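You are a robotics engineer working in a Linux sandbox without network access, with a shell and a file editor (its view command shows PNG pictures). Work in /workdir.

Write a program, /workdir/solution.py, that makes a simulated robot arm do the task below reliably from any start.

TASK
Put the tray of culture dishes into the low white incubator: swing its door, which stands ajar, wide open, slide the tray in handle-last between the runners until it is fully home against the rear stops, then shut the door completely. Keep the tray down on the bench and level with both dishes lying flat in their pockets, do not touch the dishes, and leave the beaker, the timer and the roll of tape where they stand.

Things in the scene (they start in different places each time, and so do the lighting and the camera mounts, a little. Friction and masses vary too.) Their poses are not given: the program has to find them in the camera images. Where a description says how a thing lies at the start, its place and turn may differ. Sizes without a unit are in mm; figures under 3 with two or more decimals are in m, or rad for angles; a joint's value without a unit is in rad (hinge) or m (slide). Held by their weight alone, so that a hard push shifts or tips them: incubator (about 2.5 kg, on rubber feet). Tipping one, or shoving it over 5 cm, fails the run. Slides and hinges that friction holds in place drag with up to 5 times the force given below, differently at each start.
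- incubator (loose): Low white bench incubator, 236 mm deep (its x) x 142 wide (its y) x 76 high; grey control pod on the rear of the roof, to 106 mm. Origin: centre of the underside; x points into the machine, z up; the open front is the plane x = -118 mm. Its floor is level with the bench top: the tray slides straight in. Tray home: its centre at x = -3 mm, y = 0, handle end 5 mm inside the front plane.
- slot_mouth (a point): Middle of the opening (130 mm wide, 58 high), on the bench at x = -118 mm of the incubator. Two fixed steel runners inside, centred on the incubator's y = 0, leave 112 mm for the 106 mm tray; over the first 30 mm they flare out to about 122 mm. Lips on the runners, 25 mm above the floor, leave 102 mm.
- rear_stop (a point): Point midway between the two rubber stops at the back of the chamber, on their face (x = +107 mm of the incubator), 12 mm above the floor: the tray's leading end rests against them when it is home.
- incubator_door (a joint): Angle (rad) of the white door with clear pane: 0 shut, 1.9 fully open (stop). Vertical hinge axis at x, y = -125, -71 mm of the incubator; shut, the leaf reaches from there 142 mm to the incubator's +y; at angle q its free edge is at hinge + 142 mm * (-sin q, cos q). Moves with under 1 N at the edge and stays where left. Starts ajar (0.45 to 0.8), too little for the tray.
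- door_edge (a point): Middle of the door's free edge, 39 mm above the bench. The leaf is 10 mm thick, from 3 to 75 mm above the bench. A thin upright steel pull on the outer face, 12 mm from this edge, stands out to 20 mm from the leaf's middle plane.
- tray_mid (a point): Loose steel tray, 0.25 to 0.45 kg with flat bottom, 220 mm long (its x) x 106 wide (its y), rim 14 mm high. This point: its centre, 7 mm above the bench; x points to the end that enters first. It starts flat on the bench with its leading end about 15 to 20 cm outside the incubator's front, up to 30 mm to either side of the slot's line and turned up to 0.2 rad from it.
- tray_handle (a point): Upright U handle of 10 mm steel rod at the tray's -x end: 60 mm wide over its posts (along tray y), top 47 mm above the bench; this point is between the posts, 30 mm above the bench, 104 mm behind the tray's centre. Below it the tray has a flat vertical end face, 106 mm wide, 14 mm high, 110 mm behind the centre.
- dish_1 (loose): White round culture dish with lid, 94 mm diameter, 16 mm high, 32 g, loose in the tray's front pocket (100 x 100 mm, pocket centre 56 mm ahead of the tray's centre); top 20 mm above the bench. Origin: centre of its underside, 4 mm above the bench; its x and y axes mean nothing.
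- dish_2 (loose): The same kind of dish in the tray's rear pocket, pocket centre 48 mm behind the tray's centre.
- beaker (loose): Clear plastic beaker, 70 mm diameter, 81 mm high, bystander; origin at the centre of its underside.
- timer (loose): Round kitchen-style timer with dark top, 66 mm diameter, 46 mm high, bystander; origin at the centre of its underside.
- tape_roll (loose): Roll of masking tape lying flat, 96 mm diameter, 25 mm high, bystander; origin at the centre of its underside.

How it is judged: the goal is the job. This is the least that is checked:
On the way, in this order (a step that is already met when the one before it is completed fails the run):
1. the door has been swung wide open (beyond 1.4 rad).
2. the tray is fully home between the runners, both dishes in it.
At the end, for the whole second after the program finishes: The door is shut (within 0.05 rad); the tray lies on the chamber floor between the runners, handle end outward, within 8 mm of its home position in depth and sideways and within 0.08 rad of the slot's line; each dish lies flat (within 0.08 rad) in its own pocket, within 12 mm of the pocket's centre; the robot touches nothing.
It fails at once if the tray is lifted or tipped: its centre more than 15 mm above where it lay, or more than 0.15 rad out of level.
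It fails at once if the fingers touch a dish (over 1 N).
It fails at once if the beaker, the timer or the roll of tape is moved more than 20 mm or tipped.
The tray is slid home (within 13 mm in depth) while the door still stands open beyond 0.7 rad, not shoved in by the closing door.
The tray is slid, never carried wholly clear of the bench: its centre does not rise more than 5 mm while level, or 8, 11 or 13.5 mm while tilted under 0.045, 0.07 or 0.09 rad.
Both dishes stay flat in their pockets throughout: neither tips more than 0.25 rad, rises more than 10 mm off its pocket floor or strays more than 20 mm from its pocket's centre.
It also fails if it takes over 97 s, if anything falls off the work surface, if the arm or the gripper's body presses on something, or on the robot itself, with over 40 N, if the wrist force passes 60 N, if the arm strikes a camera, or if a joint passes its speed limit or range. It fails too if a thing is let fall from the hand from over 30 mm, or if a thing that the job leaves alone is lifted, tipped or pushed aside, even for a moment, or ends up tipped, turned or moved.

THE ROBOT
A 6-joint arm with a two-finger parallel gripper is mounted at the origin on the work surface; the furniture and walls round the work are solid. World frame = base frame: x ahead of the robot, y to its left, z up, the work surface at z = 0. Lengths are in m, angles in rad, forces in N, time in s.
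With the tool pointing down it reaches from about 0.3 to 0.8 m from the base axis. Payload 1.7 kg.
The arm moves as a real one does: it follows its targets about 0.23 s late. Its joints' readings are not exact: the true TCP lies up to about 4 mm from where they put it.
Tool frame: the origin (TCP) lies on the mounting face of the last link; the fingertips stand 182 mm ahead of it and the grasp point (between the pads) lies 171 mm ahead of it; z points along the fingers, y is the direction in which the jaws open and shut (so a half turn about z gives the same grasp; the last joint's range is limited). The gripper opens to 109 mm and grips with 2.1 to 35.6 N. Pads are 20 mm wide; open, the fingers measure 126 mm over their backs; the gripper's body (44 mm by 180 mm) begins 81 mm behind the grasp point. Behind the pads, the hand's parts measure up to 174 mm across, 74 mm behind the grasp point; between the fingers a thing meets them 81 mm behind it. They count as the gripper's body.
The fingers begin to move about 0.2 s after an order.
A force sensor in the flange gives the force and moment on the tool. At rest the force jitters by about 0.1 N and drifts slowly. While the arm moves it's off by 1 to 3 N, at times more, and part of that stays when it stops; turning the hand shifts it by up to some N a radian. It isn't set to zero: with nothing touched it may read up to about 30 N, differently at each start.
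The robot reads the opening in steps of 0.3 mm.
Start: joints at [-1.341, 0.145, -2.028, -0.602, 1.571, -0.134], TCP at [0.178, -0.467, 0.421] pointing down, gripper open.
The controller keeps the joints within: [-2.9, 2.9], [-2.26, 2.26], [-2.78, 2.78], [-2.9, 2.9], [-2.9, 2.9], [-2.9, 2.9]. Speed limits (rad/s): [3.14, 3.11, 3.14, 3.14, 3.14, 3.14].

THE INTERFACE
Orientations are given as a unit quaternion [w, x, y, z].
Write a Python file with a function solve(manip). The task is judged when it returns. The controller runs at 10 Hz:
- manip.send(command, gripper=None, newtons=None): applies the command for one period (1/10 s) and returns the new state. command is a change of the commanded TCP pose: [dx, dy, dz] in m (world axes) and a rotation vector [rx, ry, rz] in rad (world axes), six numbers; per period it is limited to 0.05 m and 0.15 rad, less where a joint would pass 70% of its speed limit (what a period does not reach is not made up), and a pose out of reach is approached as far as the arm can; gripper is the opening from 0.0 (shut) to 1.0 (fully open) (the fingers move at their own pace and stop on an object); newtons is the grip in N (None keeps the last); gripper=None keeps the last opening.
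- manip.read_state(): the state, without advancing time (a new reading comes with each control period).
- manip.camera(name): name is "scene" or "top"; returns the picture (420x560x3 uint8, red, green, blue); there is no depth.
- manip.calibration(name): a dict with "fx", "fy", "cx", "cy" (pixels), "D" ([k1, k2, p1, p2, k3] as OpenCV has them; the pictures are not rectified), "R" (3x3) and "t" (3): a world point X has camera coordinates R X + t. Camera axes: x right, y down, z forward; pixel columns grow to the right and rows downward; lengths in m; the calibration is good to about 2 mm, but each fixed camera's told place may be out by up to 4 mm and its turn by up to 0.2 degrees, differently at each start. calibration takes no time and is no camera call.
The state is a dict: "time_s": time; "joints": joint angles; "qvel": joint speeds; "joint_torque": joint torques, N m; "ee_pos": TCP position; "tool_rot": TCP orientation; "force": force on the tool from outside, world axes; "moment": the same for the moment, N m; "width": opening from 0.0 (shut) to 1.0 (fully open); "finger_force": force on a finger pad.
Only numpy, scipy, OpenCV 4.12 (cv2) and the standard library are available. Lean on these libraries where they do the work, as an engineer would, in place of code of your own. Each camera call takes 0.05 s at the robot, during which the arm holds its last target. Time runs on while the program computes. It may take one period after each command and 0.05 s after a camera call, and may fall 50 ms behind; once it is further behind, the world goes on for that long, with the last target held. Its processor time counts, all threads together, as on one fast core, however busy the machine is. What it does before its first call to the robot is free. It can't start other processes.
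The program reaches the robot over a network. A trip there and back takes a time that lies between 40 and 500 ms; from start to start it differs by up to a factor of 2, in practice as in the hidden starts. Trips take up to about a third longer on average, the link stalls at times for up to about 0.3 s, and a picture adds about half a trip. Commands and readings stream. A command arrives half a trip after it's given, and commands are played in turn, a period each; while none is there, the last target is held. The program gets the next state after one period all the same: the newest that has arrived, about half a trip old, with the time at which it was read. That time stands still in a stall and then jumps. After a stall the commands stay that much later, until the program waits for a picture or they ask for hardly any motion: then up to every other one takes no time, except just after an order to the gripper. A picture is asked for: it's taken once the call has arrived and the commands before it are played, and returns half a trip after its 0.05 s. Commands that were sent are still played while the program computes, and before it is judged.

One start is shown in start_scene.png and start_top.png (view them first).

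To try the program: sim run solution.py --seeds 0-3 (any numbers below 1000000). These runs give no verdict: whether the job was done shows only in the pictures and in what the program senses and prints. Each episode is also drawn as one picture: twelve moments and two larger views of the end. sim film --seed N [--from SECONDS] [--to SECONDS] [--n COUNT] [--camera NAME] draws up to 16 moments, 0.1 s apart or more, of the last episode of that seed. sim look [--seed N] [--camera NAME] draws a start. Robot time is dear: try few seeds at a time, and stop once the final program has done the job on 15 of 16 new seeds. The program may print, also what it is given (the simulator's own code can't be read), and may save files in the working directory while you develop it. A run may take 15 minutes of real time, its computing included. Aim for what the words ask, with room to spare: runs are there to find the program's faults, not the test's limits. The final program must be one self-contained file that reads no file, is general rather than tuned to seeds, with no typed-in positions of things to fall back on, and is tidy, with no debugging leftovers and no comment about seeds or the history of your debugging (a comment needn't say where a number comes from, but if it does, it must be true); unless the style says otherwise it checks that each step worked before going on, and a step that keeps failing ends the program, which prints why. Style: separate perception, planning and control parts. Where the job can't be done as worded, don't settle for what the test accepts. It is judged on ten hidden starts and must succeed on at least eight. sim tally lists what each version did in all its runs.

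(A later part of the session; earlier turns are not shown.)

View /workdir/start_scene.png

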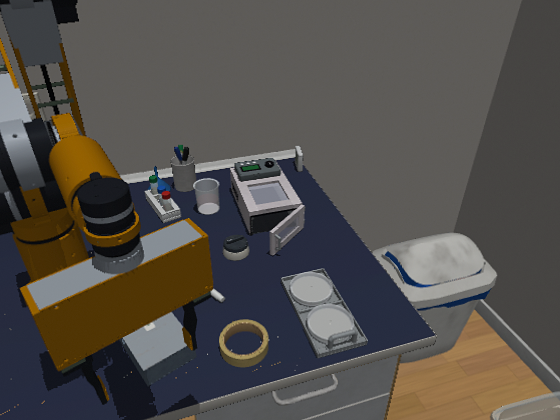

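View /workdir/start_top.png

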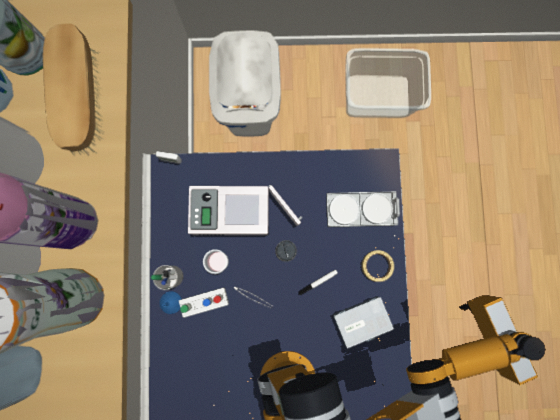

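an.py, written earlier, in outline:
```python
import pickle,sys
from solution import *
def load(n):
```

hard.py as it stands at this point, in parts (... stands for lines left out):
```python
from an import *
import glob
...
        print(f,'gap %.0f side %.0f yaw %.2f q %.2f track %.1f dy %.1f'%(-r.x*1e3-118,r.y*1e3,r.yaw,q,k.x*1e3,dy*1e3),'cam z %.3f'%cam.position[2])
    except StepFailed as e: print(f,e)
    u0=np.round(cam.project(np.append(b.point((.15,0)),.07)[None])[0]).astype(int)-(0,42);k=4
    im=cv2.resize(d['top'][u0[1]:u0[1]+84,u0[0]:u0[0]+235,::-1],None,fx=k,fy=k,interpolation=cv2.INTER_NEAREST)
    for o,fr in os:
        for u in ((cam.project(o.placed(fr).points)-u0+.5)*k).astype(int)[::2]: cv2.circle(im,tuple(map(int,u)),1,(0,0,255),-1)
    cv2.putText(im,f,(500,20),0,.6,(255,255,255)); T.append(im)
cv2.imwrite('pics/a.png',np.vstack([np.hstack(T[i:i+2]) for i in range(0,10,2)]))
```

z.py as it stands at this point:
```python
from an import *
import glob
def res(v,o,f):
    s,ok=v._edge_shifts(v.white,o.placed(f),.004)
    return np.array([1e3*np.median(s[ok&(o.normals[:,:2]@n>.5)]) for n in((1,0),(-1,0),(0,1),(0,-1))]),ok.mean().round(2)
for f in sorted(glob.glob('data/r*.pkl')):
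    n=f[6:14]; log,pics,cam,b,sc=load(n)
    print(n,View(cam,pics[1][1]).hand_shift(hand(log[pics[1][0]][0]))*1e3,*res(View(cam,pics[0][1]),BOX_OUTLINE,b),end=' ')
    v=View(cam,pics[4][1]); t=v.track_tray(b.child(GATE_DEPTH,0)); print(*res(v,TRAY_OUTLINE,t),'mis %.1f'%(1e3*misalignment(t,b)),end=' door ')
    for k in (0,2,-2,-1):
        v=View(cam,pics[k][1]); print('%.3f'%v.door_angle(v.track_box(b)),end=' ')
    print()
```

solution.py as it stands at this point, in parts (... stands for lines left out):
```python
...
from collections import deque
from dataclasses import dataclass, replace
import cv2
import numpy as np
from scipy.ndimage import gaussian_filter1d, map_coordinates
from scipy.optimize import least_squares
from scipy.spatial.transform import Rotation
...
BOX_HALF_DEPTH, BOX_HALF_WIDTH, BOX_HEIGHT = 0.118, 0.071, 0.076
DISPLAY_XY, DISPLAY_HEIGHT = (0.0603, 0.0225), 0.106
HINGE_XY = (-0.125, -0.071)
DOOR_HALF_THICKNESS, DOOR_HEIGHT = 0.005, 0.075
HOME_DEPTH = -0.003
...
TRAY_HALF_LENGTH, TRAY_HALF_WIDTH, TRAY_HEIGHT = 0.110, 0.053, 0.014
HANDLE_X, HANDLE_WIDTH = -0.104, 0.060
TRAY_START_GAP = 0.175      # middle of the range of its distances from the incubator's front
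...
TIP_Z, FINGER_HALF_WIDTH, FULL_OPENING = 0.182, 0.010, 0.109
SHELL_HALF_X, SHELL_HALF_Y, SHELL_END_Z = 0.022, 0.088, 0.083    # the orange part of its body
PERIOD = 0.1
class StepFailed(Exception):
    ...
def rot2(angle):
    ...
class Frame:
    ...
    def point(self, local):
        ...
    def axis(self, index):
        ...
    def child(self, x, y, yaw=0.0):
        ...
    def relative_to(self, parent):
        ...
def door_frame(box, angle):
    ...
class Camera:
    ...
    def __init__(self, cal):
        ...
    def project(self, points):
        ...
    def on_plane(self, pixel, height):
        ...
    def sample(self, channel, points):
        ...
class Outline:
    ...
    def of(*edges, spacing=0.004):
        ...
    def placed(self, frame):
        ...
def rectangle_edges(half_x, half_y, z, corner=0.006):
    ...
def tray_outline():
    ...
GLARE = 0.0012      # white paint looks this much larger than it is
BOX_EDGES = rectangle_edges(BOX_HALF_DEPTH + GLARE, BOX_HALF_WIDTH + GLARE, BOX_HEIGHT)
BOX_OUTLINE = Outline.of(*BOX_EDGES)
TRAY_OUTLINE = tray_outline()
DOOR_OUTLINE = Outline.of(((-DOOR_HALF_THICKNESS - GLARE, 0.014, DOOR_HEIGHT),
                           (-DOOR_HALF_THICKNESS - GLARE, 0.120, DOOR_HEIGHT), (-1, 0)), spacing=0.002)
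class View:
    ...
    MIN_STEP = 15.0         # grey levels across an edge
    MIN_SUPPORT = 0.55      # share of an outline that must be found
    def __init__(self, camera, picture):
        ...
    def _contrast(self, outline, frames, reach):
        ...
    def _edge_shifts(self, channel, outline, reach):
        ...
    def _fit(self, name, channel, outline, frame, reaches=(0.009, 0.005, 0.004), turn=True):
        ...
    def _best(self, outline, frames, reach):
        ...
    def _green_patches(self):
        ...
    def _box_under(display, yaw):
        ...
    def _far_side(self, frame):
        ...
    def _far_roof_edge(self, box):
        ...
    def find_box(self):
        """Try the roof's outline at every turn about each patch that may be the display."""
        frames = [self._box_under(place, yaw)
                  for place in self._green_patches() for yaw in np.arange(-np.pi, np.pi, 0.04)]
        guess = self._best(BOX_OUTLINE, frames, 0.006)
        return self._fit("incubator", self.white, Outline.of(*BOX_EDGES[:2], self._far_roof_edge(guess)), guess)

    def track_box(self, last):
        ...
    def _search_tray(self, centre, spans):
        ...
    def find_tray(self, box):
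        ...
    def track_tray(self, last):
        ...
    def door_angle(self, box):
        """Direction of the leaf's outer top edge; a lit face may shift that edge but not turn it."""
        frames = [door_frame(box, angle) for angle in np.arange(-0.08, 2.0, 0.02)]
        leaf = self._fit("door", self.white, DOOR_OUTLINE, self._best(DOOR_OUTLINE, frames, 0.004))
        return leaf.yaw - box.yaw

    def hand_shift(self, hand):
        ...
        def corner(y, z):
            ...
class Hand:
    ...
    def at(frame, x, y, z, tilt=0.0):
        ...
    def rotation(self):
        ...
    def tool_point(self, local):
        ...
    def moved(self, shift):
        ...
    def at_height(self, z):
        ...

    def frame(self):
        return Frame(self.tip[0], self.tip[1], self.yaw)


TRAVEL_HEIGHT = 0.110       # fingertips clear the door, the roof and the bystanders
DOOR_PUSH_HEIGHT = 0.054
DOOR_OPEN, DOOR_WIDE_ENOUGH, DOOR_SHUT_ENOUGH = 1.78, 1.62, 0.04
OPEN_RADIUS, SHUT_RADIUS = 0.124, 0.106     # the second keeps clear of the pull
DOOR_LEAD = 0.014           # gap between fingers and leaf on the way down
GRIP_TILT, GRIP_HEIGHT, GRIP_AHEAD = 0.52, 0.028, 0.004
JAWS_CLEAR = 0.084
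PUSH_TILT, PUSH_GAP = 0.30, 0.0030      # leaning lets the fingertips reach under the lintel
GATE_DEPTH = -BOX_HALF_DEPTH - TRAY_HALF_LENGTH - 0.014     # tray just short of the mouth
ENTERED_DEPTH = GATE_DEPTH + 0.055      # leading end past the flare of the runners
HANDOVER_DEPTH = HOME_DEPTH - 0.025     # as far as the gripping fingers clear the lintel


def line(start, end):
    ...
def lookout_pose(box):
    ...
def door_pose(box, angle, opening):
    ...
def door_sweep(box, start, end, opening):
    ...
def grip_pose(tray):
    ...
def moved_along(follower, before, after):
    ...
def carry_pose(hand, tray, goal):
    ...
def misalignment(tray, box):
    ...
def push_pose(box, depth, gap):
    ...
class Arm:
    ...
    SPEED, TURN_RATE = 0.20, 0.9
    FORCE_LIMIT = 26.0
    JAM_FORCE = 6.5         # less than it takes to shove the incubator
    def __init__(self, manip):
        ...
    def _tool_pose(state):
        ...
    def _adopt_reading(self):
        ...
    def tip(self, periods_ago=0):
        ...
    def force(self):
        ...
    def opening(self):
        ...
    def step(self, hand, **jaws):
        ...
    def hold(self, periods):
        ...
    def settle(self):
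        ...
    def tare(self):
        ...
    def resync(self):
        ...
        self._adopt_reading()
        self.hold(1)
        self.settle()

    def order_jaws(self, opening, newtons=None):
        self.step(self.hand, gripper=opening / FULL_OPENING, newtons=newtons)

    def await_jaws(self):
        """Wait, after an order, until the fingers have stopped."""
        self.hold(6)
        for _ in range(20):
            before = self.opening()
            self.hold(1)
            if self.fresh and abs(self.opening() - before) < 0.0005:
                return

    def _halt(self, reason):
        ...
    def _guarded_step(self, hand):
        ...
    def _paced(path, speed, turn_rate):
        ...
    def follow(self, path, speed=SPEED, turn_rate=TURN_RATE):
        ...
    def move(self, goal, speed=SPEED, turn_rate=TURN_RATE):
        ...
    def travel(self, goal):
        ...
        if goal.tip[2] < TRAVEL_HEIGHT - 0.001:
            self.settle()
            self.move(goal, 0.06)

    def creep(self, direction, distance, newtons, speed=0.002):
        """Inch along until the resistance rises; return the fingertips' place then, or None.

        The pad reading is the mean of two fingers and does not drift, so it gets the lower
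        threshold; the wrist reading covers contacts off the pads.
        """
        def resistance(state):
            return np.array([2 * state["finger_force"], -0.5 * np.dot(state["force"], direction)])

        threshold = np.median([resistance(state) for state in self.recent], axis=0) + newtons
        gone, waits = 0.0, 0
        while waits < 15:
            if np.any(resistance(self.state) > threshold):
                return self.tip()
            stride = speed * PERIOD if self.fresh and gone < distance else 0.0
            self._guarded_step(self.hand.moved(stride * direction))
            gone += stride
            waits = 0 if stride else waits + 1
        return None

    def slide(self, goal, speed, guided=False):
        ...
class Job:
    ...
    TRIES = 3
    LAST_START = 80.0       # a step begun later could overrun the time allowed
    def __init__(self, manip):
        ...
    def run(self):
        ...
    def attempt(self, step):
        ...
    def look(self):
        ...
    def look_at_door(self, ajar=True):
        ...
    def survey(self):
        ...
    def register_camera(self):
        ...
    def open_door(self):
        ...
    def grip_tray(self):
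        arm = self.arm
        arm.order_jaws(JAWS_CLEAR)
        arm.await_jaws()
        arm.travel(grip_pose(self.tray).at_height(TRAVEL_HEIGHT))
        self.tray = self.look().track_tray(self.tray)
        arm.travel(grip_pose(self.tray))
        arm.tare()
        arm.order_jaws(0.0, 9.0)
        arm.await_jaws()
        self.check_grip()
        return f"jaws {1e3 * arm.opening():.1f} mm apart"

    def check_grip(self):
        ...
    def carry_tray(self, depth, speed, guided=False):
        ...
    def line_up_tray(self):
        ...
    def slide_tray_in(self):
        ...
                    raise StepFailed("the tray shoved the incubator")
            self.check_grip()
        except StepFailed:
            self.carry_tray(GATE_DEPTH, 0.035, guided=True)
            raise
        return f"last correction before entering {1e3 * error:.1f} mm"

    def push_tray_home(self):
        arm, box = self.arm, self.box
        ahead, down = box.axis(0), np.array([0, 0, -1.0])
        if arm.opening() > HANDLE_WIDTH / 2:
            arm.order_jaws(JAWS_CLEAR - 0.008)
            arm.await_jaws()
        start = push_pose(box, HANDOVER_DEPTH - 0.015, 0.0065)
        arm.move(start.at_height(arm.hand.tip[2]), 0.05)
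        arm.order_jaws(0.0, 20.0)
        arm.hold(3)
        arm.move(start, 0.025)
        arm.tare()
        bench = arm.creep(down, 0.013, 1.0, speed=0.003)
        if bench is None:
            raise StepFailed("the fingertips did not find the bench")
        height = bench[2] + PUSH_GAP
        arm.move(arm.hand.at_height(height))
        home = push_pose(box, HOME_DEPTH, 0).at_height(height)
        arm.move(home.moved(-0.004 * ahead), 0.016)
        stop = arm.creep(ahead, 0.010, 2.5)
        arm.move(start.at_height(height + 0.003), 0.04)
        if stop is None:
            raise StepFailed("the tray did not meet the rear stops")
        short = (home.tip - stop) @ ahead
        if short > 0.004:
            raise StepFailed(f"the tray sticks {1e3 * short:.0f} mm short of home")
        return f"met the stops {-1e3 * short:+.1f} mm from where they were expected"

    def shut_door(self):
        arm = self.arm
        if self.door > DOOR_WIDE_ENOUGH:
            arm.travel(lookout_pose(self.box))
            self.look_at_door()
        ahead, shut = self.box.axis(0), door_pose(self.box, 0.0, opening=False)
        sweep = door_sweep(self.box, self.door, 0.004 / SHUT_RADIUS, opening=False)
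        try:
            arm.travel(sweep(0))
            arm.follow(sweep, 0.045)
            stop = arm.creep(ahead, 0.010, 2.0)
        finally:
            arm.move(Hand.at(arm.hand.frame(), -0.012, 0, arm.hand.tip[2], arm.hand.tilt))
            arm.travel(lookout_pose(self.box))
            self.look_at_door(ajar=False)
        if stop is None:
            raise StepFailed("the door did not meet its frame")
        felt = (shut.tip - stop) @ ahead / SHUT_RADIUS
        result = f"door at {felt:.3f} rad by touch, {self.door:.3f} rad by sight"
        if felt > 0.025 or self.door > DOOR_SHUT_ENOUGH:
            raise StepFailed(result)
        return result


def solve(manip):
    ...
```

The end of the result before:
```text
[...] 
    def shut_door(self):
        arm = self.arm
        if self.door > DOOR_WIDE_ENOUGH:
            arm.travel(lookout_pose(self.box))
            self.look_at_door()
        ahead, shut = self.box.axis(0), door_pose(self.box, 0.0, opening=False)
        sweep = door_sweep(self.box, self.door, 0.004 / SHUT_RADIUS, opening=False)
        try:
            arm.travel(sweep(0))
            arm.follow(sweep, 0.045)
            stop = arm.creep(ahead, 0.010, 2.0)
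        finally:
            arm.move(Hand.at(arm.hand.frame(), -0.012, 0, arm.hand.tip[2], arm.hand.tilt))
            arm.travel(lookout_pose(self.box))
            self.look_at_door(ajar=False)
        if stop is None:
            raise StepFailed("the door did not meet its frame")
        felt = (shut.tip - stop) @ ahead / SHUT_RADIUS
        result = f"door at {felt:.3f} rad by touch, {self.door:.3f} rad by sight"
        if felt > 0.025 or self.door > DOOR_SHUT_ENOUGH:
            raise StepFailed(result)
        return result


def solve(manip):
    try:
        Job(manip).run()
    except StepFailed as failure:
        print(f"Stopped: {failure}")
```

```bash
cd /workdir; python3 - <<'E'
s=open('solution.py').read()
def rep(a,b):
    global s
    assert s.count(a)==1,(s.count(a),a)
    s=s.replace(a,b)
def between(a,b,new):
    global s
    i=s.index(a); j=s.index(b,i); s=s[:i]+new+s[j:]
between("    def await_jaws","    def _halt",'''    def set_jaws(self, opening, newtons=None):
        """Order an opening and wait until the fingers are there or have closed on something."""
        start = self.opening()
        self.order_jaws(opening, newtons)
        for _ in range(30):
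            before = self.opening()
            self.hold(1)
            now = self.opening()
            still = self.fresh and abs(now - before) < 0.0005
            if still and (abs(now - opening) < 0.003 or now < start - 0.003):
                return
        raise StepFailed("the fingers do not follow their order")

''')
rep("        arm.order_jaws(JAWS_CLEAR)\n        arm.await_jaws()\n","        arm.set_jaws(JAWS_CLEAR)\n")
rep("        arm.order_jaws(0.0, 9.0)\n        arm.await_jaws()\n","        arm.set_jaws(0.0, 9.0)\n")
rep("            arm.order_jaws(JAWS_CLEAR - 0.008)\n            arm.await_jaws()\n","            arm.set_jaws(JAWS_RELEASED)\n")
rep("JAWS_CLEAR = 0.084","JAWS_CLEAR, JAWS_RELEASED = 0.084, 0.076")
rep('''        The pad reading is the mean of two fingers and does not drift, so it gets the lower
        threshold; the wrist reading covers contacts off the pads.''','''        The pad reading shows about half of a push on the shut fingers and has no offset. The
        less steady wrist reading, at twice the threshold, covers contacts off the pads.''')
rep('''    def push_tray_home(self):
''','''    def push_tray_home(self):
        """Let go, find the bench by touch, and push the tray's end face until it meets the stops."""
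''')
rep('''        return self._fit("incubator", self.white, Outline.of(*BOX_EDGES[:2], self._far_roof_edge(guess)), guess)
''','''        outline = Outline.of(*BOX_EDGES[:2], self._far_roof_edge(guess))
        return self._fit("incubator", self.white, outline, guess)
''')
open('solution.py','w').write(s)
E
sim run solution.py --seeds 5000-5003
```

```text
seed 5000: ran (64.47 s, 0.17 s of it while the program computed)
  peaks (forces smoothed over 0.04 s; joint_speed as a share of its limit): {'wrist_N': 14.6, 'joint_speed': 0.33}
  printed:
      0.3 s  survey: door at 0.51 rad, tray 18 mm off line
      5.0 s  register camera: camera and arm differed by 7.5, -3.5 mm
     15.4 s  open door: door at 1.76 rad
     20.9 s  grip tray: jaws 59.6 mm apart
     36.0 s  slide tray in: last correction before entering 2.7 mm
     47.8 s  push tray home: met the stops +0.5 mm from where they were expected
     63.0 s  shut door: door at -0.001 rad by touch, 0.008 rad by sight
seed 5001: ran (67.78 s, 0.52 s of it while the program computed)
  peaks (forces smoothed over 0.04 s; joint_speed as a share of its limit): {'wrist_N': 14.47, 'joint_speed': 0.33}
  printed:
      0.3 s  survey: door at 0.72 rad, tray 34 mm off line
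      5.2 s  register camera: camera and arm differed by 1.3, -3.7 mm
     15.3 s  open door: door at 1.77 rad
     20.8 s  grip tray: jaws 59.6 mm apart
     38.9 s  slide tray in: last correction before entering 0.6 mm
     50.8 s  push tray home: met the stops +0.6 mm from where they were expected
     66.3 s  shut door: door at -0.003 rad by touch, 0.005 rad by sight
seed 5002: ran (63.61 s, 0.19 s of it while the program computed)
  peaks (forces smoothed over 0.04 s; joint_speed as a share of its limit): {'wrist_N': 16.53, 'joint_speed': 0.32}
  printed:
      0.3 s  survey: door at 0.55 rad, tray 23 mm off line
      5.0 s  register camera: camera and arm differed by 5.9, 1.2 mm
     15.2 s  open door: door at 1.76 rad
     20.5 s  grip tray: jaws 59.6 mm apart
     36.0 s  slide tray in: last correction before entering 2.0 mm
     47.3 s  push tray home: met the stops -0.5 mm from where they were expected
     62.1 s  shut door: door at 0.010 rad by touch, 0.010 rad by sight
seed 5003: ran (66.91 s, 0.15 s of it while the program computed)
  peaks (forces smoothed over 0.04 s; joint_speed as a share of its limit): {'wrist_N': 17.85, 'joint_speed': 0.33}
  printed:
      0.3 s  survey: door at 0.60 rad, tray 24 mm off line
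      5.0 s  register camera: camera and arm differed by 2.8, -3.4 mm
     15.1 s  open door: door at 1.75 rad
     20.6 s  grip tray: jaws 59.6 mm apart
     38.9 s  slide tray in: last correction before entering 1.0 mm
     50.4 s  push tray home: met the stops -0.5 mm from where they were expected
     65.4 s  shut door: door at 0.007 rad by touch, 0.006 rad by sight
seed 5000 drawn, picture: /workdir/pics/film_45_5000.png
seed 5001 drawn, picture: /workdir/pics/film_45_5001.png
seed 5002 drawn, picture: /workdir/pics/film_45_5002.png
seed 5003 drawn, picture: /workdir/pics/film_45_5003.png
4 run
```

View /workdir/pics/film_45_5001.png

```bash
cd /workdir; sim film --seed 5001 --from 19 --to 55 --n 12 --camera top
```

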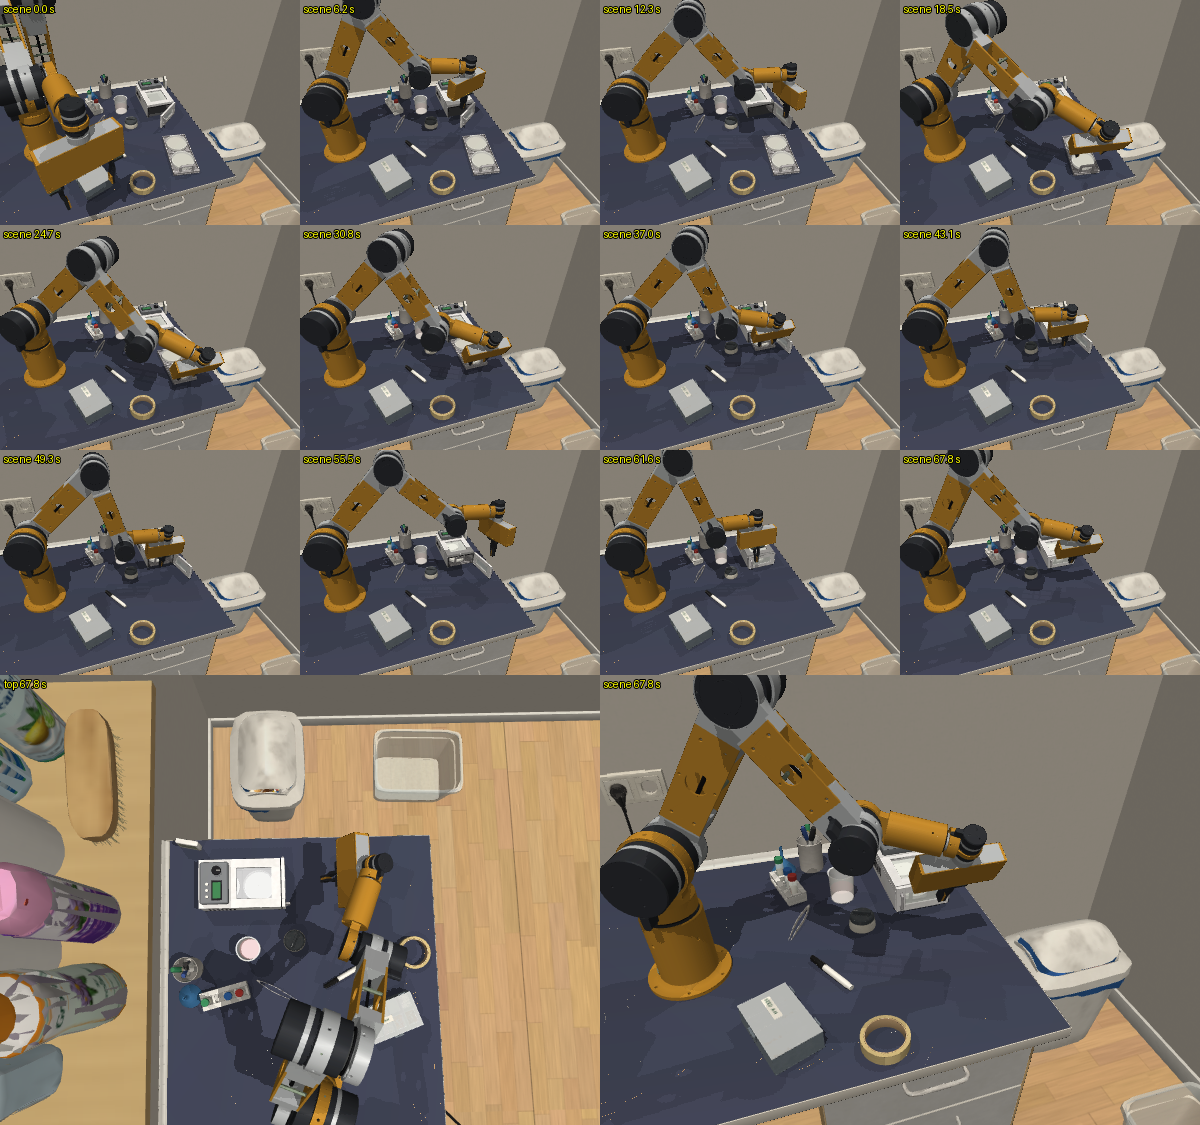

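```text
picture: /workdir/pics/part_0_5001.png
```

View /workdir/pics/part_0_5001.png

```bash
cd /workdir; sim run solution.py --seeds 5004-5009 | tee f2.log
```

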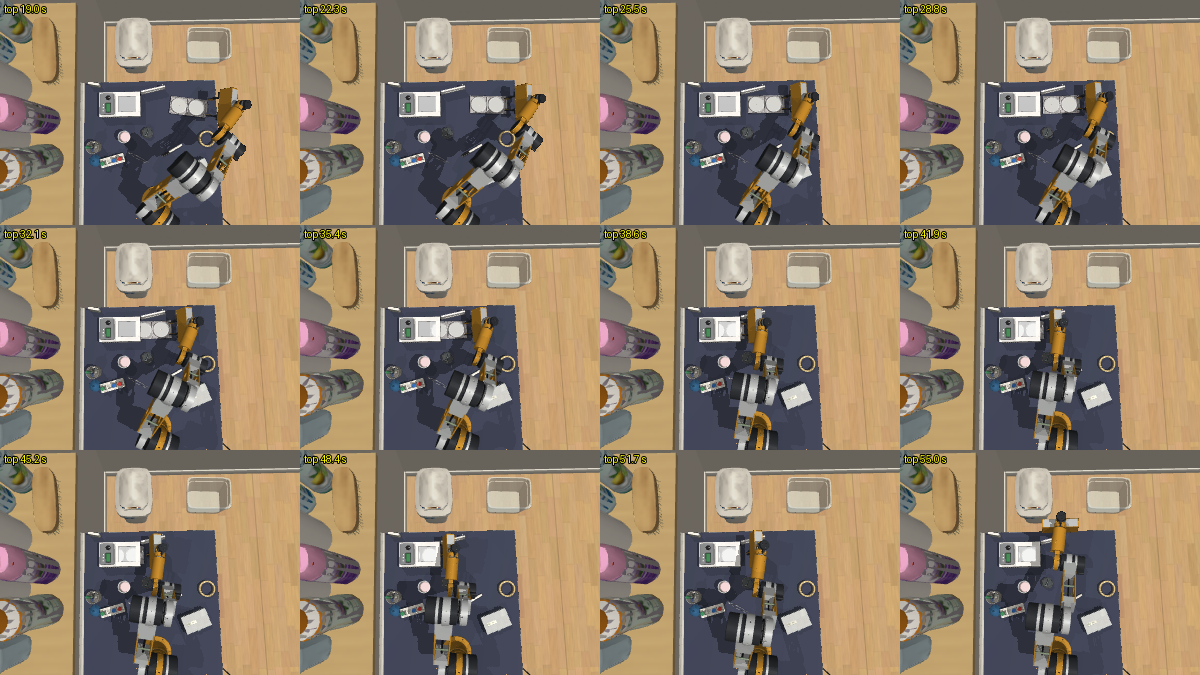

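```text
seed 5004: ran (66.73 s, 0.15 s of it while the program computed)
  peaks (forces smoothed over 0.04 s; joint_speed as a share of its limit): {'wrist_N': 16.07, 'joint_speed': 0.33}
  printed:
      0.3 s  survey: door at 0.48 rad, tray 29 mm off line
      5.2 s  register camera: camera and arm differed by 0.2, -2.1 mm
     15.9 s  open door: door at 1.75 rad
     21.5 s  grip tray: jaws 59.6 mm apart
     38.3 s  slide tray in: last correction before entering 2.2 mm
     50.0 s  push tray home: met the stops -0.2 mm from where they were expected
     65.2 s  shut door: door at -0.002 rad by touch, 0.013 rad by sight
seed 5005: ran (67.76 s, 0.2 s of it while the program computed)
  peaks (forces smoothed over 0.04 s; joint_speed as a share of its limit): {'wrist_N': 14.59, 'joint_speed': 0.33}
  printed:
      0.3 s  survey: door at 0.77 rad, tray 22 mm off line
      4.8 s  register camera: camera and arm differed by 2.1, -5.6 mm
     15.0 s  open door: door at 1.76 rad
     20.4 s  grip tray: jaws 59.6 mm apart
     38.9 s  slide tray in: last correction before entering 0.3 mm
     50.9 s  push tray home: met the stops +0.7 mm from where they were expected
     66.3 s  shut door: door at -0.001 rad by touch, -0.002 rad by sight
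seed 5006: ran (64.32 s, 0.2 s of it while the program computed)
  peaks (forces smoothed over 0.04 s; joint_speed as a share of its limit): {'wrist_N': 17.23, 'joint_speed': 0.33}
  printed:
      0.3 s  survey: door at 0.62 rad, tray 5 mm off line
      4.9 s  register camera: camera and arm differed by -0.1, -1.6 mm
     15.2 s  open door: door at 1.76 rad
     20.6 s  grip tray: jaws 59.6 mm apart
     36.2 s  slide tray in: last correction before entering 0.9 mm
     47.8 s  push tray home: met the stops +0.0 mm from where they were expected
     62.8 s  shut door: door at 0.005 rad by touch, -0.004 rad by sight
seed 5007: ran (65.48 s, 0.17 s of it while the program computed)
  peaks (forces smoothed over 0.04 s; joint_speed as a share of its limit): {'wrist_N': 14.68, 'joint_speed': 0.33}
  printed:
      0.3 s  survey: door at 0.46 rad, tray 30 mm off line
      4.9 s  register camera: camera and arm differed by 1.5, -2.0 mm
     15.1 s  open door: door at 1.76 rad
     20.5 s  grip tray: jaws 59.6 mm apart
     38.0 s  slide tray in: last correction before entering 1.9 mm
     49.2 s  push tray home: met the stops -0.5 mm from where they were expected
     64.0 s  shut door: door at 0.008 rad by touch, 0.008 rad by sight
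seed 5008: ran (66.18 s, 0.12 s of it while the program computed)
  peaks (forces smoothed over 0.04 s; joint_speed as a share of its limit): {'wrist_N': 14.63, 'joint_speed': 0.33}
  printed:
      0.3 s  survey: door at 0.45 rad, tray 42 mm off line
      4.9 s  register camera: camera and arm differed by 0.9, -3.6 mm
     15.6 s  open door: door at 1.77 rad
     20.9 s  grip tray: jaws 59.6 mm apart
     38.4 s  slide tray in: last correction before entering 2.8 mm
     49.8 s  push tray home: met the stops -0.2 mm from where they were expected
     64.7 s  shut door: door at 0.004 rad by touch, 0.011 rad by sight
seed 5009: ran (80.98 s, 0.12 s of it while the program computed)
  peaks (forces smoothed over 0.04 s; joint_speed as a share of its limit): {'wrist_N': 14.73, 'joint_speed': 0.33}
  printed:
      0.3 s  survey: door at 0.58 rad, tray 41 mm off line
      5.1 s  register camera: camera and arm differed by 5.8, -5.0 mm
     15.3 s  open door: door at 1.76 rad
     20.8 s  grip tray: jaws 59.6 mm apart
     37.2 s  slide tray in: last correction before entering 0.3 mm
     49.1 s  push tray home: met the stops +0.4 mm from where they were expected
     64.1 s  shut door failed: door at 0.001 rad by touch, 0.076 rad by sight
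     71.8 s  shut door failed: door at 0.001 rad by touch, 0.077 rad by sight
     79.5 s  shut door failed: door at -0.000 rad by touch, 0.075 rad by sight
    Stopped: could not shut door in 3 tries
seed 5004 drawn, picture: /workdir/pics/film_51_5004.png
seed 5005 drawn, picture: /workdir/pics/film_51_5005.png
seed 5006 drawn, picture: /workdir/pics/film_51_5006.png
seed 5007 drawn, picture: /workdir/pics/film_51_5007.png
seed 5008 drawn, picture: /workdir/pics/film_51_5008.png
seed 5009 drawn, picture: /workdir/pics/film_51_5009.png
6 run
```

```bash
cd /workdir; cat solution.py wrap.py | sed 's/TRIES = 3/TRIES = 1/' > dev.py; sim run dev.py --seeds 5009 | tail -6; n=$(ls -t data/r*|head -1|cut -c7-14); cat > z.py <<E
from an import *
log,pics,cam,b,sc=load('$n')
v=View(cam,pics[-1][1]); bb=v.track_box(b); print(bb.relative_to(b),v.door_angle(bb),cam.position*1e3,b)
xs=np.arange(-.145,-.11,.002); print((xs*1e3).round())
for y in np.arange(-.06,.07,.012): print(cam.sample(v.white,np.array([np.append(b.point((x,y)),.075) for x in xs])).round())
u0=np.round(cam.project(np.append(b.point((-.125,0)),.07)[None])[0]).astype(int)-(40,35);k=12
a=cv2.resize(pics[-1][1][u0[1]:u0[1]+70,u0[0]:u0[0]+70,::-1],None,fx=k,fy=k,interpolation=cv2.INTER_NEAREST)
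cv2.imwrite('pics/a.png',a)
E
python3 z.py
```

View /workdir/pics/a.png

```text
     49.1 s  push tray home: met the stops +0.4 mm from where they were expected
     64.1 s  shut door failed: door at 0.001 rad by touch, 0.076 rad by sight
    Stopped: could not shut door in 1 tries
    log 03326799
seed 5009 drawn, picture: /workdir/pics/film_52_5009.png
1 run
Frame(x=np.float64(-0.0001834050981115171), y=np.float64(-3.8415398462152085e-05), yaw=np.float64(-0.0002572316049365142)) 0.07592573681773462 [ 363.5    8.  1378.1] Frame(x=np.float64(0.525404639848909), y=np.float64(0.2673820600066108), yaw=np.float64(1.5103654145993095))
[-145. -143. -141. -139. -137. -135. -133. -131. -129. -127. -125. -123. -121. -119. -117. -115. -113. -111.]
[ 87.  85.  83.  82.  85.  93. 145. 197. 245. 253. 254. 250. 234. 225. 243. 251. 254. 253.]
[ 78.  75.  75.  79.  87. 102. 125. 184. 232. 251. 252. 245. 227. 223. 228. 247. 254. 253.]
[ 76.  70.  79. 108. 163. 199. 220. 219. 239. 255. 254. 251. 244. 230. 238. 254. 253. 253.]
[ 77.  75.  74. 111. 150. 184. 195. 209. 243. 253. 254. 251. 238. 227. 242. 250. 253. 253.]
[ 79.  75.  77.  87. 111. 137. 160. 199. 235. 251. 253. 249. 234. 229. 233. 248. 254. 253.]
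[ 77.  74.  79. 101. 153. 190. 215. 218. 236. 255. 254. 251. 244. 225. 231. 254. 254. 253.]
[ 81.  78.  78. 111. 151. 185. 196. 205. 239. 252. 254. 250. 239. 225. 241. 250. 253. 253.]
[ 79.  77.  80.  97. 123. 149. 162. 194. 233. 249. 254. 251. 236. 232. 235. 248. 254. 253.]
[ 76.  71.  78. 100. 160. 203. 232. 224. 235. 255. 254. 251. 246. 229. 232. 254. 253. 253.]
[ 74.  73.  75. 102. 140. 169. 187. 198. 232. 248. 251. 247. 237. 219. 238. 250. 254. 253.]
[168. 212. 245. 244. 239. 233. 222. 223. 232. 248. 254. 252. 239. 232. 231. 246. 254. 253.]
```

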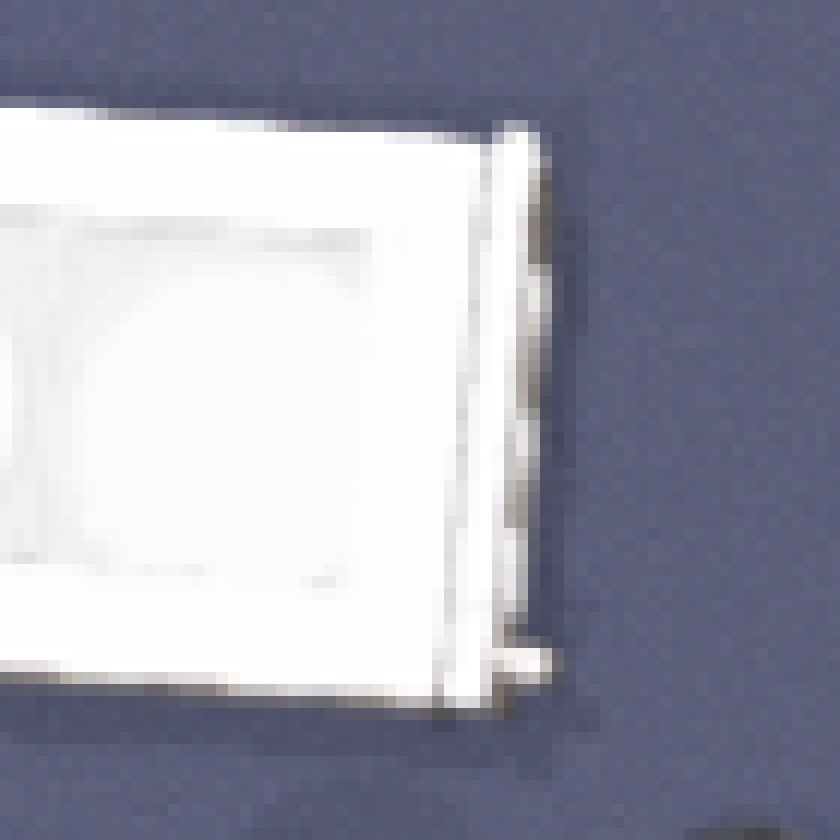

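```bash
cd /workdir; python3 - <<'E'
s=open('solution.py').read()
def rep(a,b):
    global s
    assert s.count(a)==1,(s.count(a),a)
    s=s.replace(a,b)
rep("DOOR_OPEN, DOOR_WIDE_ENOUGH, DOOR_SHUT_ENOUGH = 1.78, 1.62, 0.04","DOOR_OPEN, DOOR_WIDE_ENOUGH = 1.78, 1.62\nSHUT_BY_TOUCH, SHUT_BY_SIGHT = 0.025, 0.15")
rep('''        """Direction of the leaf's outer top edge; a lit face may shift that edge but not turn it."""''','''        """Direction of the leaf's outer top edge.

        It is coarse when the door is nearly shut, as the outer face then shows beside that edge.
        """''')
rep("        ahead, shut = self.box.axis(0), door_pose(self.box, 0.0, opening=False)\n","")
rep("stop = arm.creep(ahead, 0.010, 2.0)","stop = arm.creep(self.box.axis(0), 0.010, 2.0)")
rep("felt = (shut.tip - stop) @ ahead / SHUT_RADIUS","felt = (door_pose(self.box, 0.0, opening=False).tip - stop) @ self.box.axis(0) / SHUT_RADIUS")
rep("if felt > 0.025 or self.door > DOOR_SHUT_ENOUGH","if felt > SHUT_BY_TOUCH or self.door > SHUT_BY_SIGHT")
open('solution.py','w').write(s)
E
cat > z.py <<'E'
from an import *
import glob
rng=np.random.default_rng(0)
for f in sorted(glob.glob('data/r*.pkl')):
    log,pics,cam,b,sc=load(f[6:14]); o=[];bad=0
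    for i in range(30):
        v=View(cam,np.clip(pics[-1][1]+rng.normal(0,2,(420,560,3)),0,255))
        try: o.append(v.door_angle(v.track_box(b).child(*rng.normal(0,[5e-4,5e-4,2e-3]))))
        except StepFailed: bad+=1
    print(f,bad,'%.3f %.3f'%(min(o),max(o)))
E
python3 z.py; md5sum solution.py; sim run solution.py --seeds 6000-6007 | tee g1.log | grep -vE "survey|register"
```

```text
data/r00625400.pkl 0 -0.007 0.002
data/r00711131.pkl 0 -0.006 0.005
data/r00988490.pkl 0 0.013 0.022
data/r02885199.pkl 0 0.004 0.012
data/r03292030.pkl 0 -0.003 0.007
data/r03326799.pkl 0 0.071 0.082
data/r03456147.pkl 0 0.003 0.011
data/r03768673.pkl 0 0.002 0.012
data/r04135344.pkl 0 -0.001 0.006
data/r05095393.pkl 0 -0.003 0.005
e3191343f4523d3de90dafc926393bb4  solution.py
seed 6000: ran (65.51 s, 0.17 s of it while the program computed)
  peaks (forces smoothed over 0.04 s; joint_speed as a share of its limit): {'wrist_N': 16.58, 'joint_speed': 0.33}
  printed:
     15.4 s  open door: door at 1.76 rad
     20.9 s  grip tray: jaws 59.6 mm apart
     37.9 s  slide tray in: last correction before entering 0.5 mm
     49.3 s  push tray home: met the stops -0.2 mm from where they were expected
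     64.0 s  shut door: door at 0.008 rad by touch, 0.012 rad by sight
seed 6001: ran (67.98 s, 0.23 s of it while the program computed)
  peaks (forces smoothed over 0.04 s; joint_speed as a share of its limit): {'wrist_N': 15.03, 'joint_speed': 0.33}
  printed:
     15.3 s  open door: door at 1.78 rad
     20.8 s  grip tray: jaws 59.6 mm apart
     39.4 s  slide tray in: last correction before entering 1.5 mm
     51.2 s  push tray home: met the stops -0.0 mm from where they were expected
     66.5 s  shut door: door at 0.004 rad by touch, 0.002 rad by sight
seed 6002: ran (64.59 s, 0.18 s of it while the program computed)
  peaks (forces smoothed over 0.04 s; joint_speed as a share of its limit): {'wrist_N': 14.69, 'joint_speed': 0.33}
  printed:
     15.1 s  open door: door at 1.77 rad
     20.5 s  grip tray: jaws 59.6 mm apart
     37.2 s  slide tray in: last correction before entering 2.8 mm
     48.4 s  push tray home: met the stops -0.6 mm from where they were expected
     63.1 s  shut door: door at 0.007 rad by touch, -0.004 rad by sight
seed 6003: ran (65.29 s, 0.16 s of it while the program computed)
  peaks (forces smoothed over 0.04 s; joint_speed as a share of its limit): {'wrist_N': 12.93, 'joint_speed': 0.33}
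  printed:
     15.1 s  open door: door at 1.76 rad
     20.5 s  grip tray: jaws 59.6 mm apart
     37.2 s  slide tray in: last correction before entering 2.2 mm
     48.8 s  push tray home: met the stops +0.0 mm from where they were expected
     63.8 s  shut door: door at 0.003 rad by touch, 0.007 rad by sight
seed 6004: ran (68.73 s, 0.1 s of it while the program computed)
  peaks (forces smoothed over 0.04 s; joint_speed as a share of its limit): {'wrist_N': 15.37, 'joint_speed': 0.33}
  printed:
     15.7 s  open door: door at 1.75 rad
     21.1 s  grip tray: jaws 59.6 mm apart
     39.2 s  slide tray in: last correction before entering 1.1 mm
     51.6 s  push tray home: met the stops +1.3 mm from where they were expected
     67.2 s  shut door: door at -0.009 rad by touch, 0.009 rad by sight
seed 6005: ran (66.34 s, 0.17 s of it while the program computed)
  peaks (forces smoothed over 0.04 s; joint_speed as a share of its limit): {'wrist_N': 15.41, 'joint_speed': 0.33}
  printed:
     15.0 s  open door: door at 1.76 rad
     20.5 s  grip tray: jaws 59.6 mm apart
     38.1 s  slide tray in: last correction before entering 1.2 mm
     49.6 s  push tray home: met the stops -0.1 mm from where they were expected
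     64.8 s  shut door: door at 0.006 rad by touch, -0.003 rad by sight
seed 6006: ran (62.87 s, 0.16 s of it while the program computed)
  peaks (forces smoothed over 0.04 s; joint_speed as a share of its limit): {'wrist_N': 16.74, 'joint_speed': 0.32}
  printed:
     15.4 s  open door: door at 1.75 rad
     20.8 s  grip tray: jaws 59.6 mm apart
     35.4 s  slide tray in: last correction before entering 2.7 mm
     46.6 s  push tray home: met the stops -0.3 mm from where they were expected
     61.4 s  shut door: door at 0.002 rad by touch, -0.009 rad by sight
seed 6007: ran (63.4 s, 0.2 s of it while the program computed)
  peaks (forces smoothed over 0.04 s; joint_speed as a share of its limit): {'wrist_N': 16.19, 'joint_speed': 0.33}
  printed:
     15.5 s  open door: door at 1.76 rad
     21.2 s  grip tray: jaws 59.6 mm apart
     35.4 s  slide tray in: last correction before entering 2.9 mm
     47.0 s  push tray home: met the stops -0.1 mm from where they were expected
     61.9 s  shut door: door at -0.002 rad by touch, 0.005 rad by sight
seed 6000 drawn, picture: /workdir/pics/film_60_6000.png
seed 6001 drawn, picture: /workdir/pics/film_60_6001.png
seed 6002 drawn, picture: /workdir/pics/film_60_6002.png
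seed 6003 drawn, picture: /workdir/pics/film_60_6003.png
seed 6004 drawn, picture: /workdir/pics/film_60_6004.png
seed 6005 drawn, picture: /workdir/pics/film_60_6005.png
seed 6006 drawn, picture: /workdir/pics/film_60_6006.png
seed 6007 drawn, picture: /workdir/pics/film_60_6007.png
8 run
```

```bash
cd /workdir; sim run solution.py --seeds 6008-6015 | tee g2.log | grep -vE "survey|register|printed"; python3 - <<'E'
import cv2,glob,numpy as np
T=[]
for s in range(6000,6016):
    im=cv2.imread(glob.glob('pics/film_*_%d.png'%s)[0])
    a=im[60:210,90:230]; b=im[:225,:300]
    first=cv2.resize(im[65:205,90:230],(240,240),interpolation=cv2.INTER_CUBIC)
    last=cv2.resize(im[450+65:450+205,900+90:900+230],(240,240),interpolation=cv2.INTER_CUBIC)
    top=cv2.resize(im[825:985,160:320],(240,240),interpolation=cv2.INTER_CUBIC)
    t=np.hstack([first,last,top]); cv2.putText(t,str(s),(5,18),0,.6,(255,255,255),2); T.append(t)
for k in (0,1): cv2.imwrite('pics/end%d.png'%k,np.vstack([np.hstack(T[i:i+2]) for i in range(8*k,8*k+8,2)]))
E
sim tally; md5sum solution.py
```

View /workdir/pics/end0.png

View /workdir/pics/end1.png

```text
seed 6008: ran (65.41 s, 0.25 s of it while the program computed)
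  peaks (forces smoothed over 0.04 s; joint_speed as a share of its limit): {'wrist_N': 17.04, 'joint_speed': 0.32}
     15.1 s  open door: door at 1.75 rad
     20.5 s  grip tray: jaws 59.6 mm apart
     36.8 s  slide tray in: last correction before entering 0.2 mm
     48.7 s  push tray home: met the stops +0.5 mm from where they were expected
     63.9 s  shut door: door at 0.006 rad by touch, 0.019 rad by sight
seed 6009: ran (66.05 s, 0.14 s of it while the program computed)
  peaks (forces smoothed over 0.04 s; joint_speed as a share of its limit): {'wrist_N': 16.26, 'joint_speed': 0.33}
     14.8 s  open door: door at 1.76 rad
     20.1 s  grip tray: jaws 59.6 mm apart
     38.0 s  slide tray in: last correction before entering 0.9 mm
     49.6 s  push tray home: met the stops +0.2 mm from where they were expected
     64.6 s  shut door: door at 0.006 rad by touch, 0.006 rad by sight
seed 6010: ran (70.05 s, 0.33 s of it while the program computed)
  peaks (forces smoothed over 0.04 s; joint_speed as a share of its limit): {'wrist_N': 14.42, 'joint_speed': 0.33}
     15.6 s  open door: door at 1.77 rad
     21.1 s  grip tray: jaws 59.6 mm apart
     41.3 s  slide tray in: last correction before entering 3.0 mm
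     53.1 s  push tray home: met the stops +0.4 mm from where they were expected
     68.5 s  shut door: door at -0.001 rad by touch, -0.003 rad by sight
seed 6011: ran (63.91 s, 0.22 s of it while the program computed)
  peaks (forces smoothed over 0.04 s; joint_speed as a share of its limit): {'wrist_N': 16.8, 'joint_speed': 0.32}
     14.8 s  open door: door at 1.75 rad
     20.2 s  grip tray: jaws 59.6 mm apart
     35.1 s  slide tray in: last correction before entering 2.8 mm
     47.0 s  push tray home: met the stops +0.7 mm from where they were expected
     62.4 s  shut door: door at 0.005 rad by touch, -0.000 rad by sight
seed 6012: ran (67.75 s, 0.33 s of it while the program computed)
  peaks (forces smoothed over 0.04 s; joint_speed as a share of its limit): {'wrist_N': 16.13, 'joint_speed': 0.33}
     15.1 s  open door: door at 1.76 rad
     20.6 s  grip tray: jaws 59.6 mm apart
     39.2 s  slide tray in: last correction before entering 0.6 mm
     50.9 s  push tray home: met the stops +0.0 mm from where they were expected
     66.2 s  shut door: door at 0.006 rad by touch, 0.013 rad by sight
seed 6013: ran (64.43 s, 0.13 s of it while the program computed)
  peaks (forces smoothed over 0.04 s; joint_speed as a share of its limit): {'wrist_N': 15.53, 'joint_speed': 0.32}
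     15.5 s  open door: door at 1.75 rad
     21.1 s  grip tray: jaws 59.6 mm apart
     36.2 s  slide tray in: last correction before entering 2.9 mm
     47.9 s  push tray home: met the stops +0.1 mm from where they were expected
     62.9 s  shut door: door at 0.001 rad by touch, -0.002 rad by sight
seed 6014: ran (67.28 s, 0.35 s of it while the program computed)
  peaks (forces smoothed over 0.04 s; joint_speed as a share of its limit): {'wrist_N': 14.86, 'joint_speed': 0.33}
     14.8 s  open door: door at 1.75 rad
     20.3 s  grip tray: jaws 59.6 mm apart
     38.7 s  slide tray in: last correction before entering 0.6 mm
     50.5 s  push tray home: met the stops +0.4 mm from where they were expected
     65.8 s  shut door: door at 0.004 rad by touch, 0.002 rad by sight
seed 6015: ran (65.18 s, 0.18 s of it while the program computed)
  peaks (forces smoothed over 0.04 s; joint_speed as a share of its limit): {'wrist_N': 15.79, 'joint_speed': 0.32}
     15.1 s  open door: door at 1.76 rad
     20.5 s  grip tray: jaws 59.6 mm apart
     37.1 s  slide tray in: last correction before entering 0.4 mm
     48.7 s  push tray home: met the stops +0.3 mm from where they were expected
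     63.7 s  shut door: door at 0.004 rad by touch, -0.002 rad by sight
seed 6008 drawn, picture: /workdir/pics/film_68_6008.png
seed 6009 drawn, picture: /workdir/pics/film_68_6009.png
seed 6010 drawn, picture: /workdir/pics/film_68_6010.png
seed 6011 drawn, picture: /workdir/pics/film_68_6011.png
seed 6012 drawn, picture: /workdir/pics/film_68_6012.png
seed 6013 drawn, picture: /workdir/pics/film_68_6013.png
seed 6014 drawn, picture: /workdir/pics/film_68_6014.png
seed 6015 drawn, picture: /workdir/pics/film_68_6015.png
8 run
version 1, probe.py: 4 runs, on seeds 0-3; peak wrist force 0 N, highest fall 0 mm, largest shift of a thing to be left alone 0 mm
version 2, probe.py: 16 runs, on seeds 0-15; peak wrist force 0 N, highest fall 0 mm, largest shift of a thing to be left alone 0 mm
version 3, probe2.py: 1 runs, on seeds 0; peak wrist force 17 N, highest fall 0 mm, largest shift of a thing to be left alone 0 mm
version 4, dev.py: 1 runs, on seeds 0; peak wrist force 15 N, highest fall 0 mm, largest shift of a thing to be left alone 0 mm
version 5, dev.py: 3 runs, on seeds 1-3; peak wrist force 15 N, highest fall 0 mm, largest shift of a thing to be left alone 0 mm
version 6, probe.py: 10 runs, on seeds 106-107,110-111,117,121,123,129,132,135; peak wrist force 0 N, highest fall 0 mm, largest shift of a thing to be left alone 0 mm
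version 7, dev.py: 4 runs, on seeds 106,110-111,132; peak wrist force 17 N, highest fall 0 mm, largest shift of a thing to be left alone 0 mm
version 8, dev.py: 1 runs, on seeds 4; peak wrist force 17 N, highest fall 0 mm, largest shift of a thing to be left alone 0 mm
version 9, dev.py: 1 runs, on seeds 4; peak wrist force 17 N, highest fall 0 mm, largest shift of a thing to be left alone 0 mm
version 10, solution.py: 10 runs, on seeds 5000-5009; peak wrist force 18 N, highest fall 0 mm, largest shift of a thing to be left alone 0 mm
version 11, dev.py: 1 runs, on seeds 5009; peak wrist force 15 N, highest fall 0 mm, largest shift of a thing to be left alone 0 mm
version 12, solution.py as it stands: 16 runs, on seeds 6000-6015; peak wrist force 17 N, highest fall 0 mm, largest shift of a thing to be left alone 0 mm
e3191343f4523d3de90dafc926393bb4  solution.py
```

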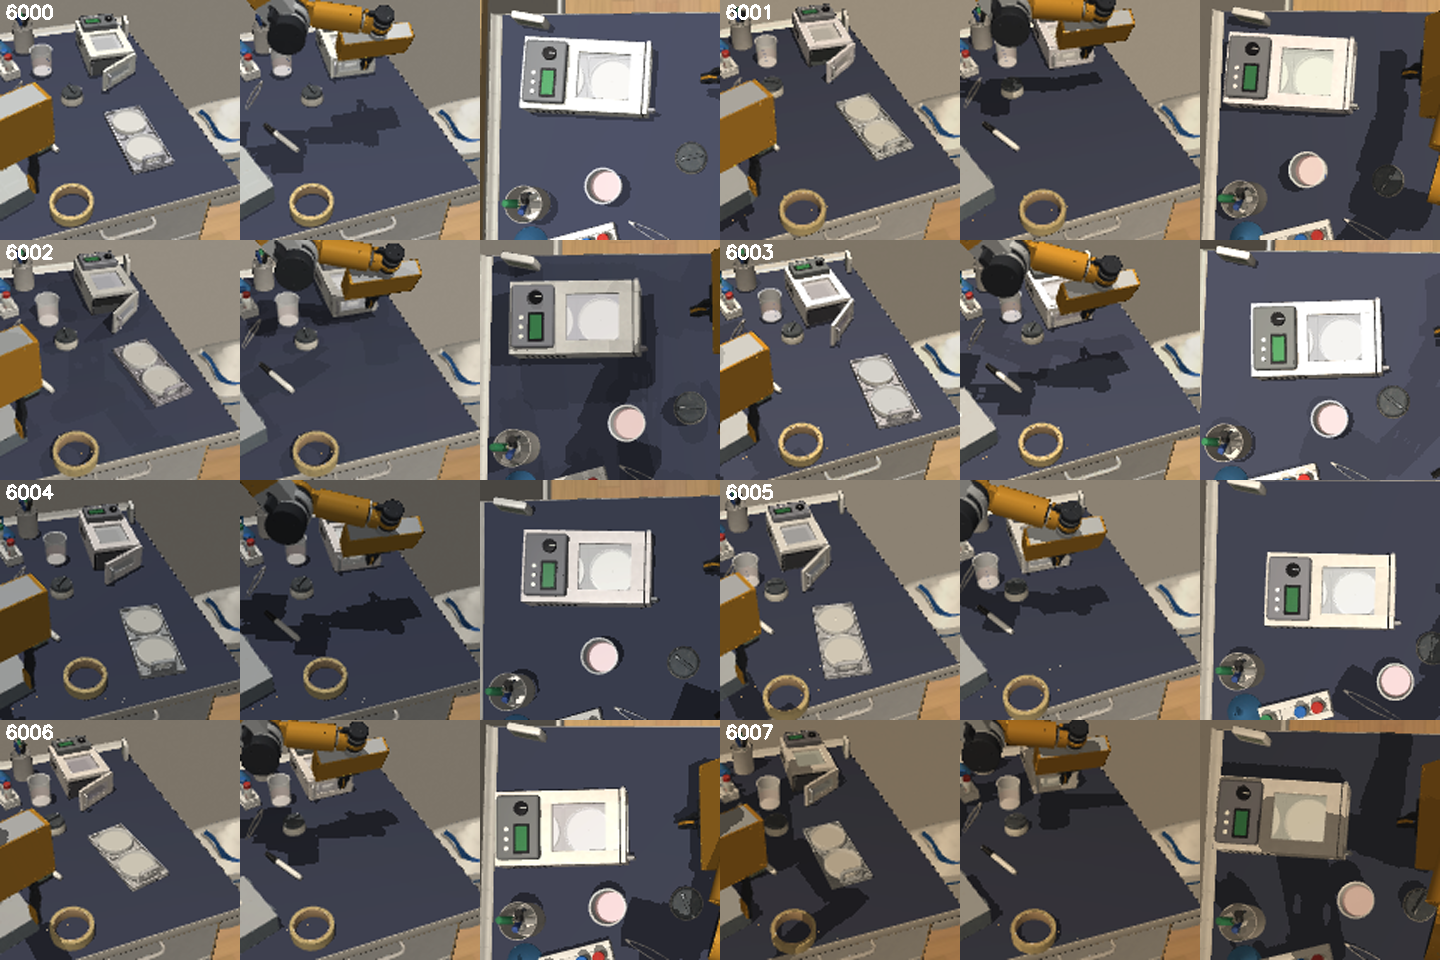

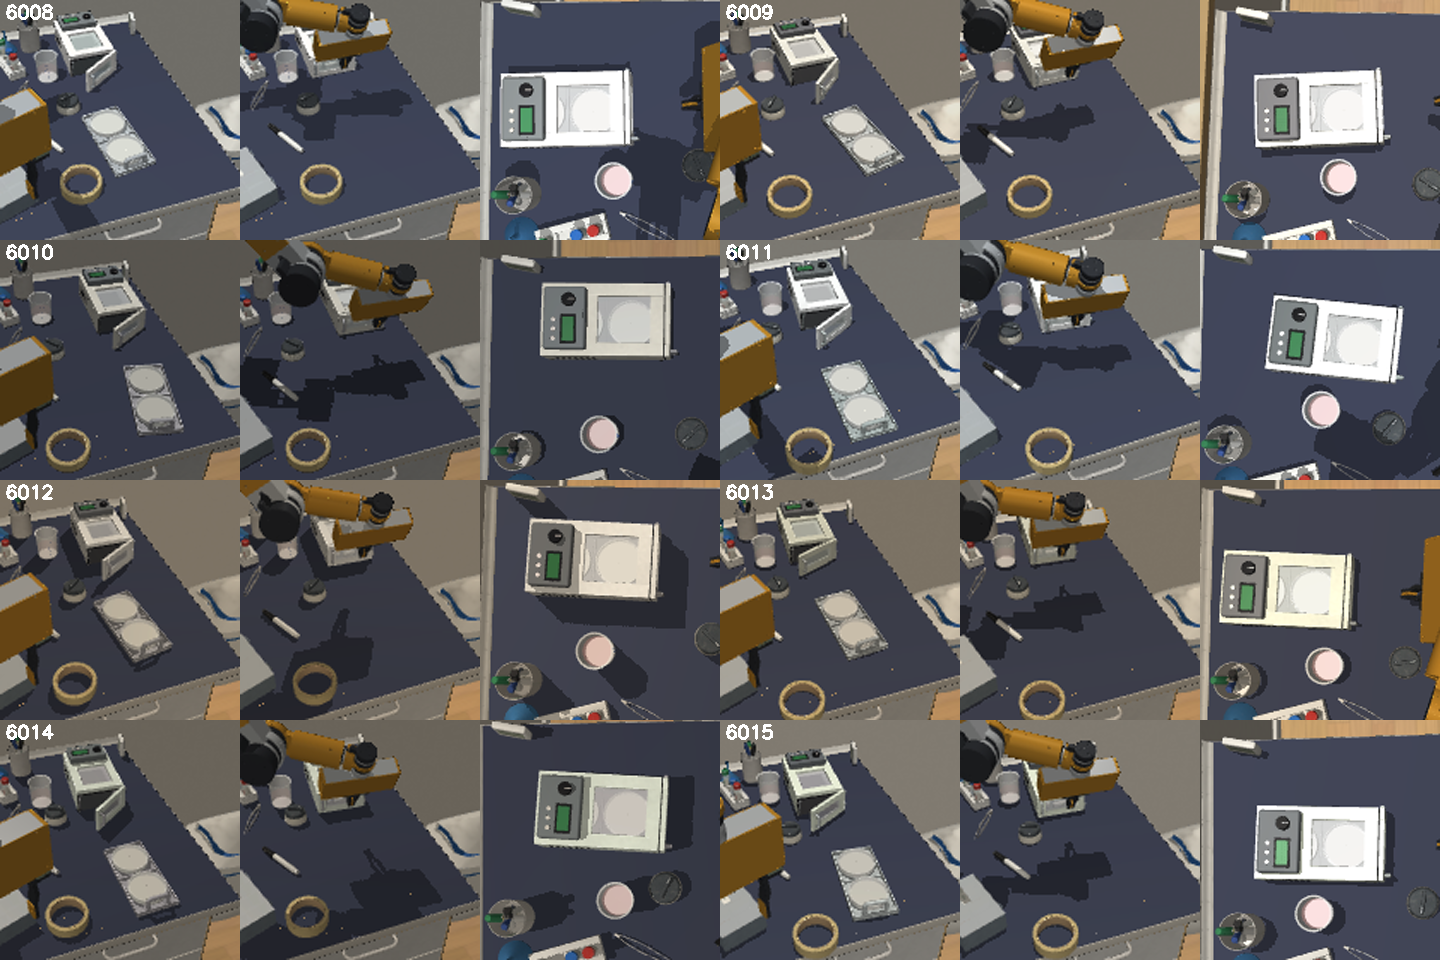

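```bash
cd /workdir; rm -rf an.py dev.py drift.py hard.py ht.py inj.py perc.py probe.py probe2.py wrap.py z.py *.log data __pycache__; ls; md5sum solution.py; grep -nciE "seed|debug|open\(|pickle" solution.py
```

```text
pics
solution.py
start_scene.png
start_top.png
e3191343f4523d3de90dafc926393bb4  solution.py
0
```

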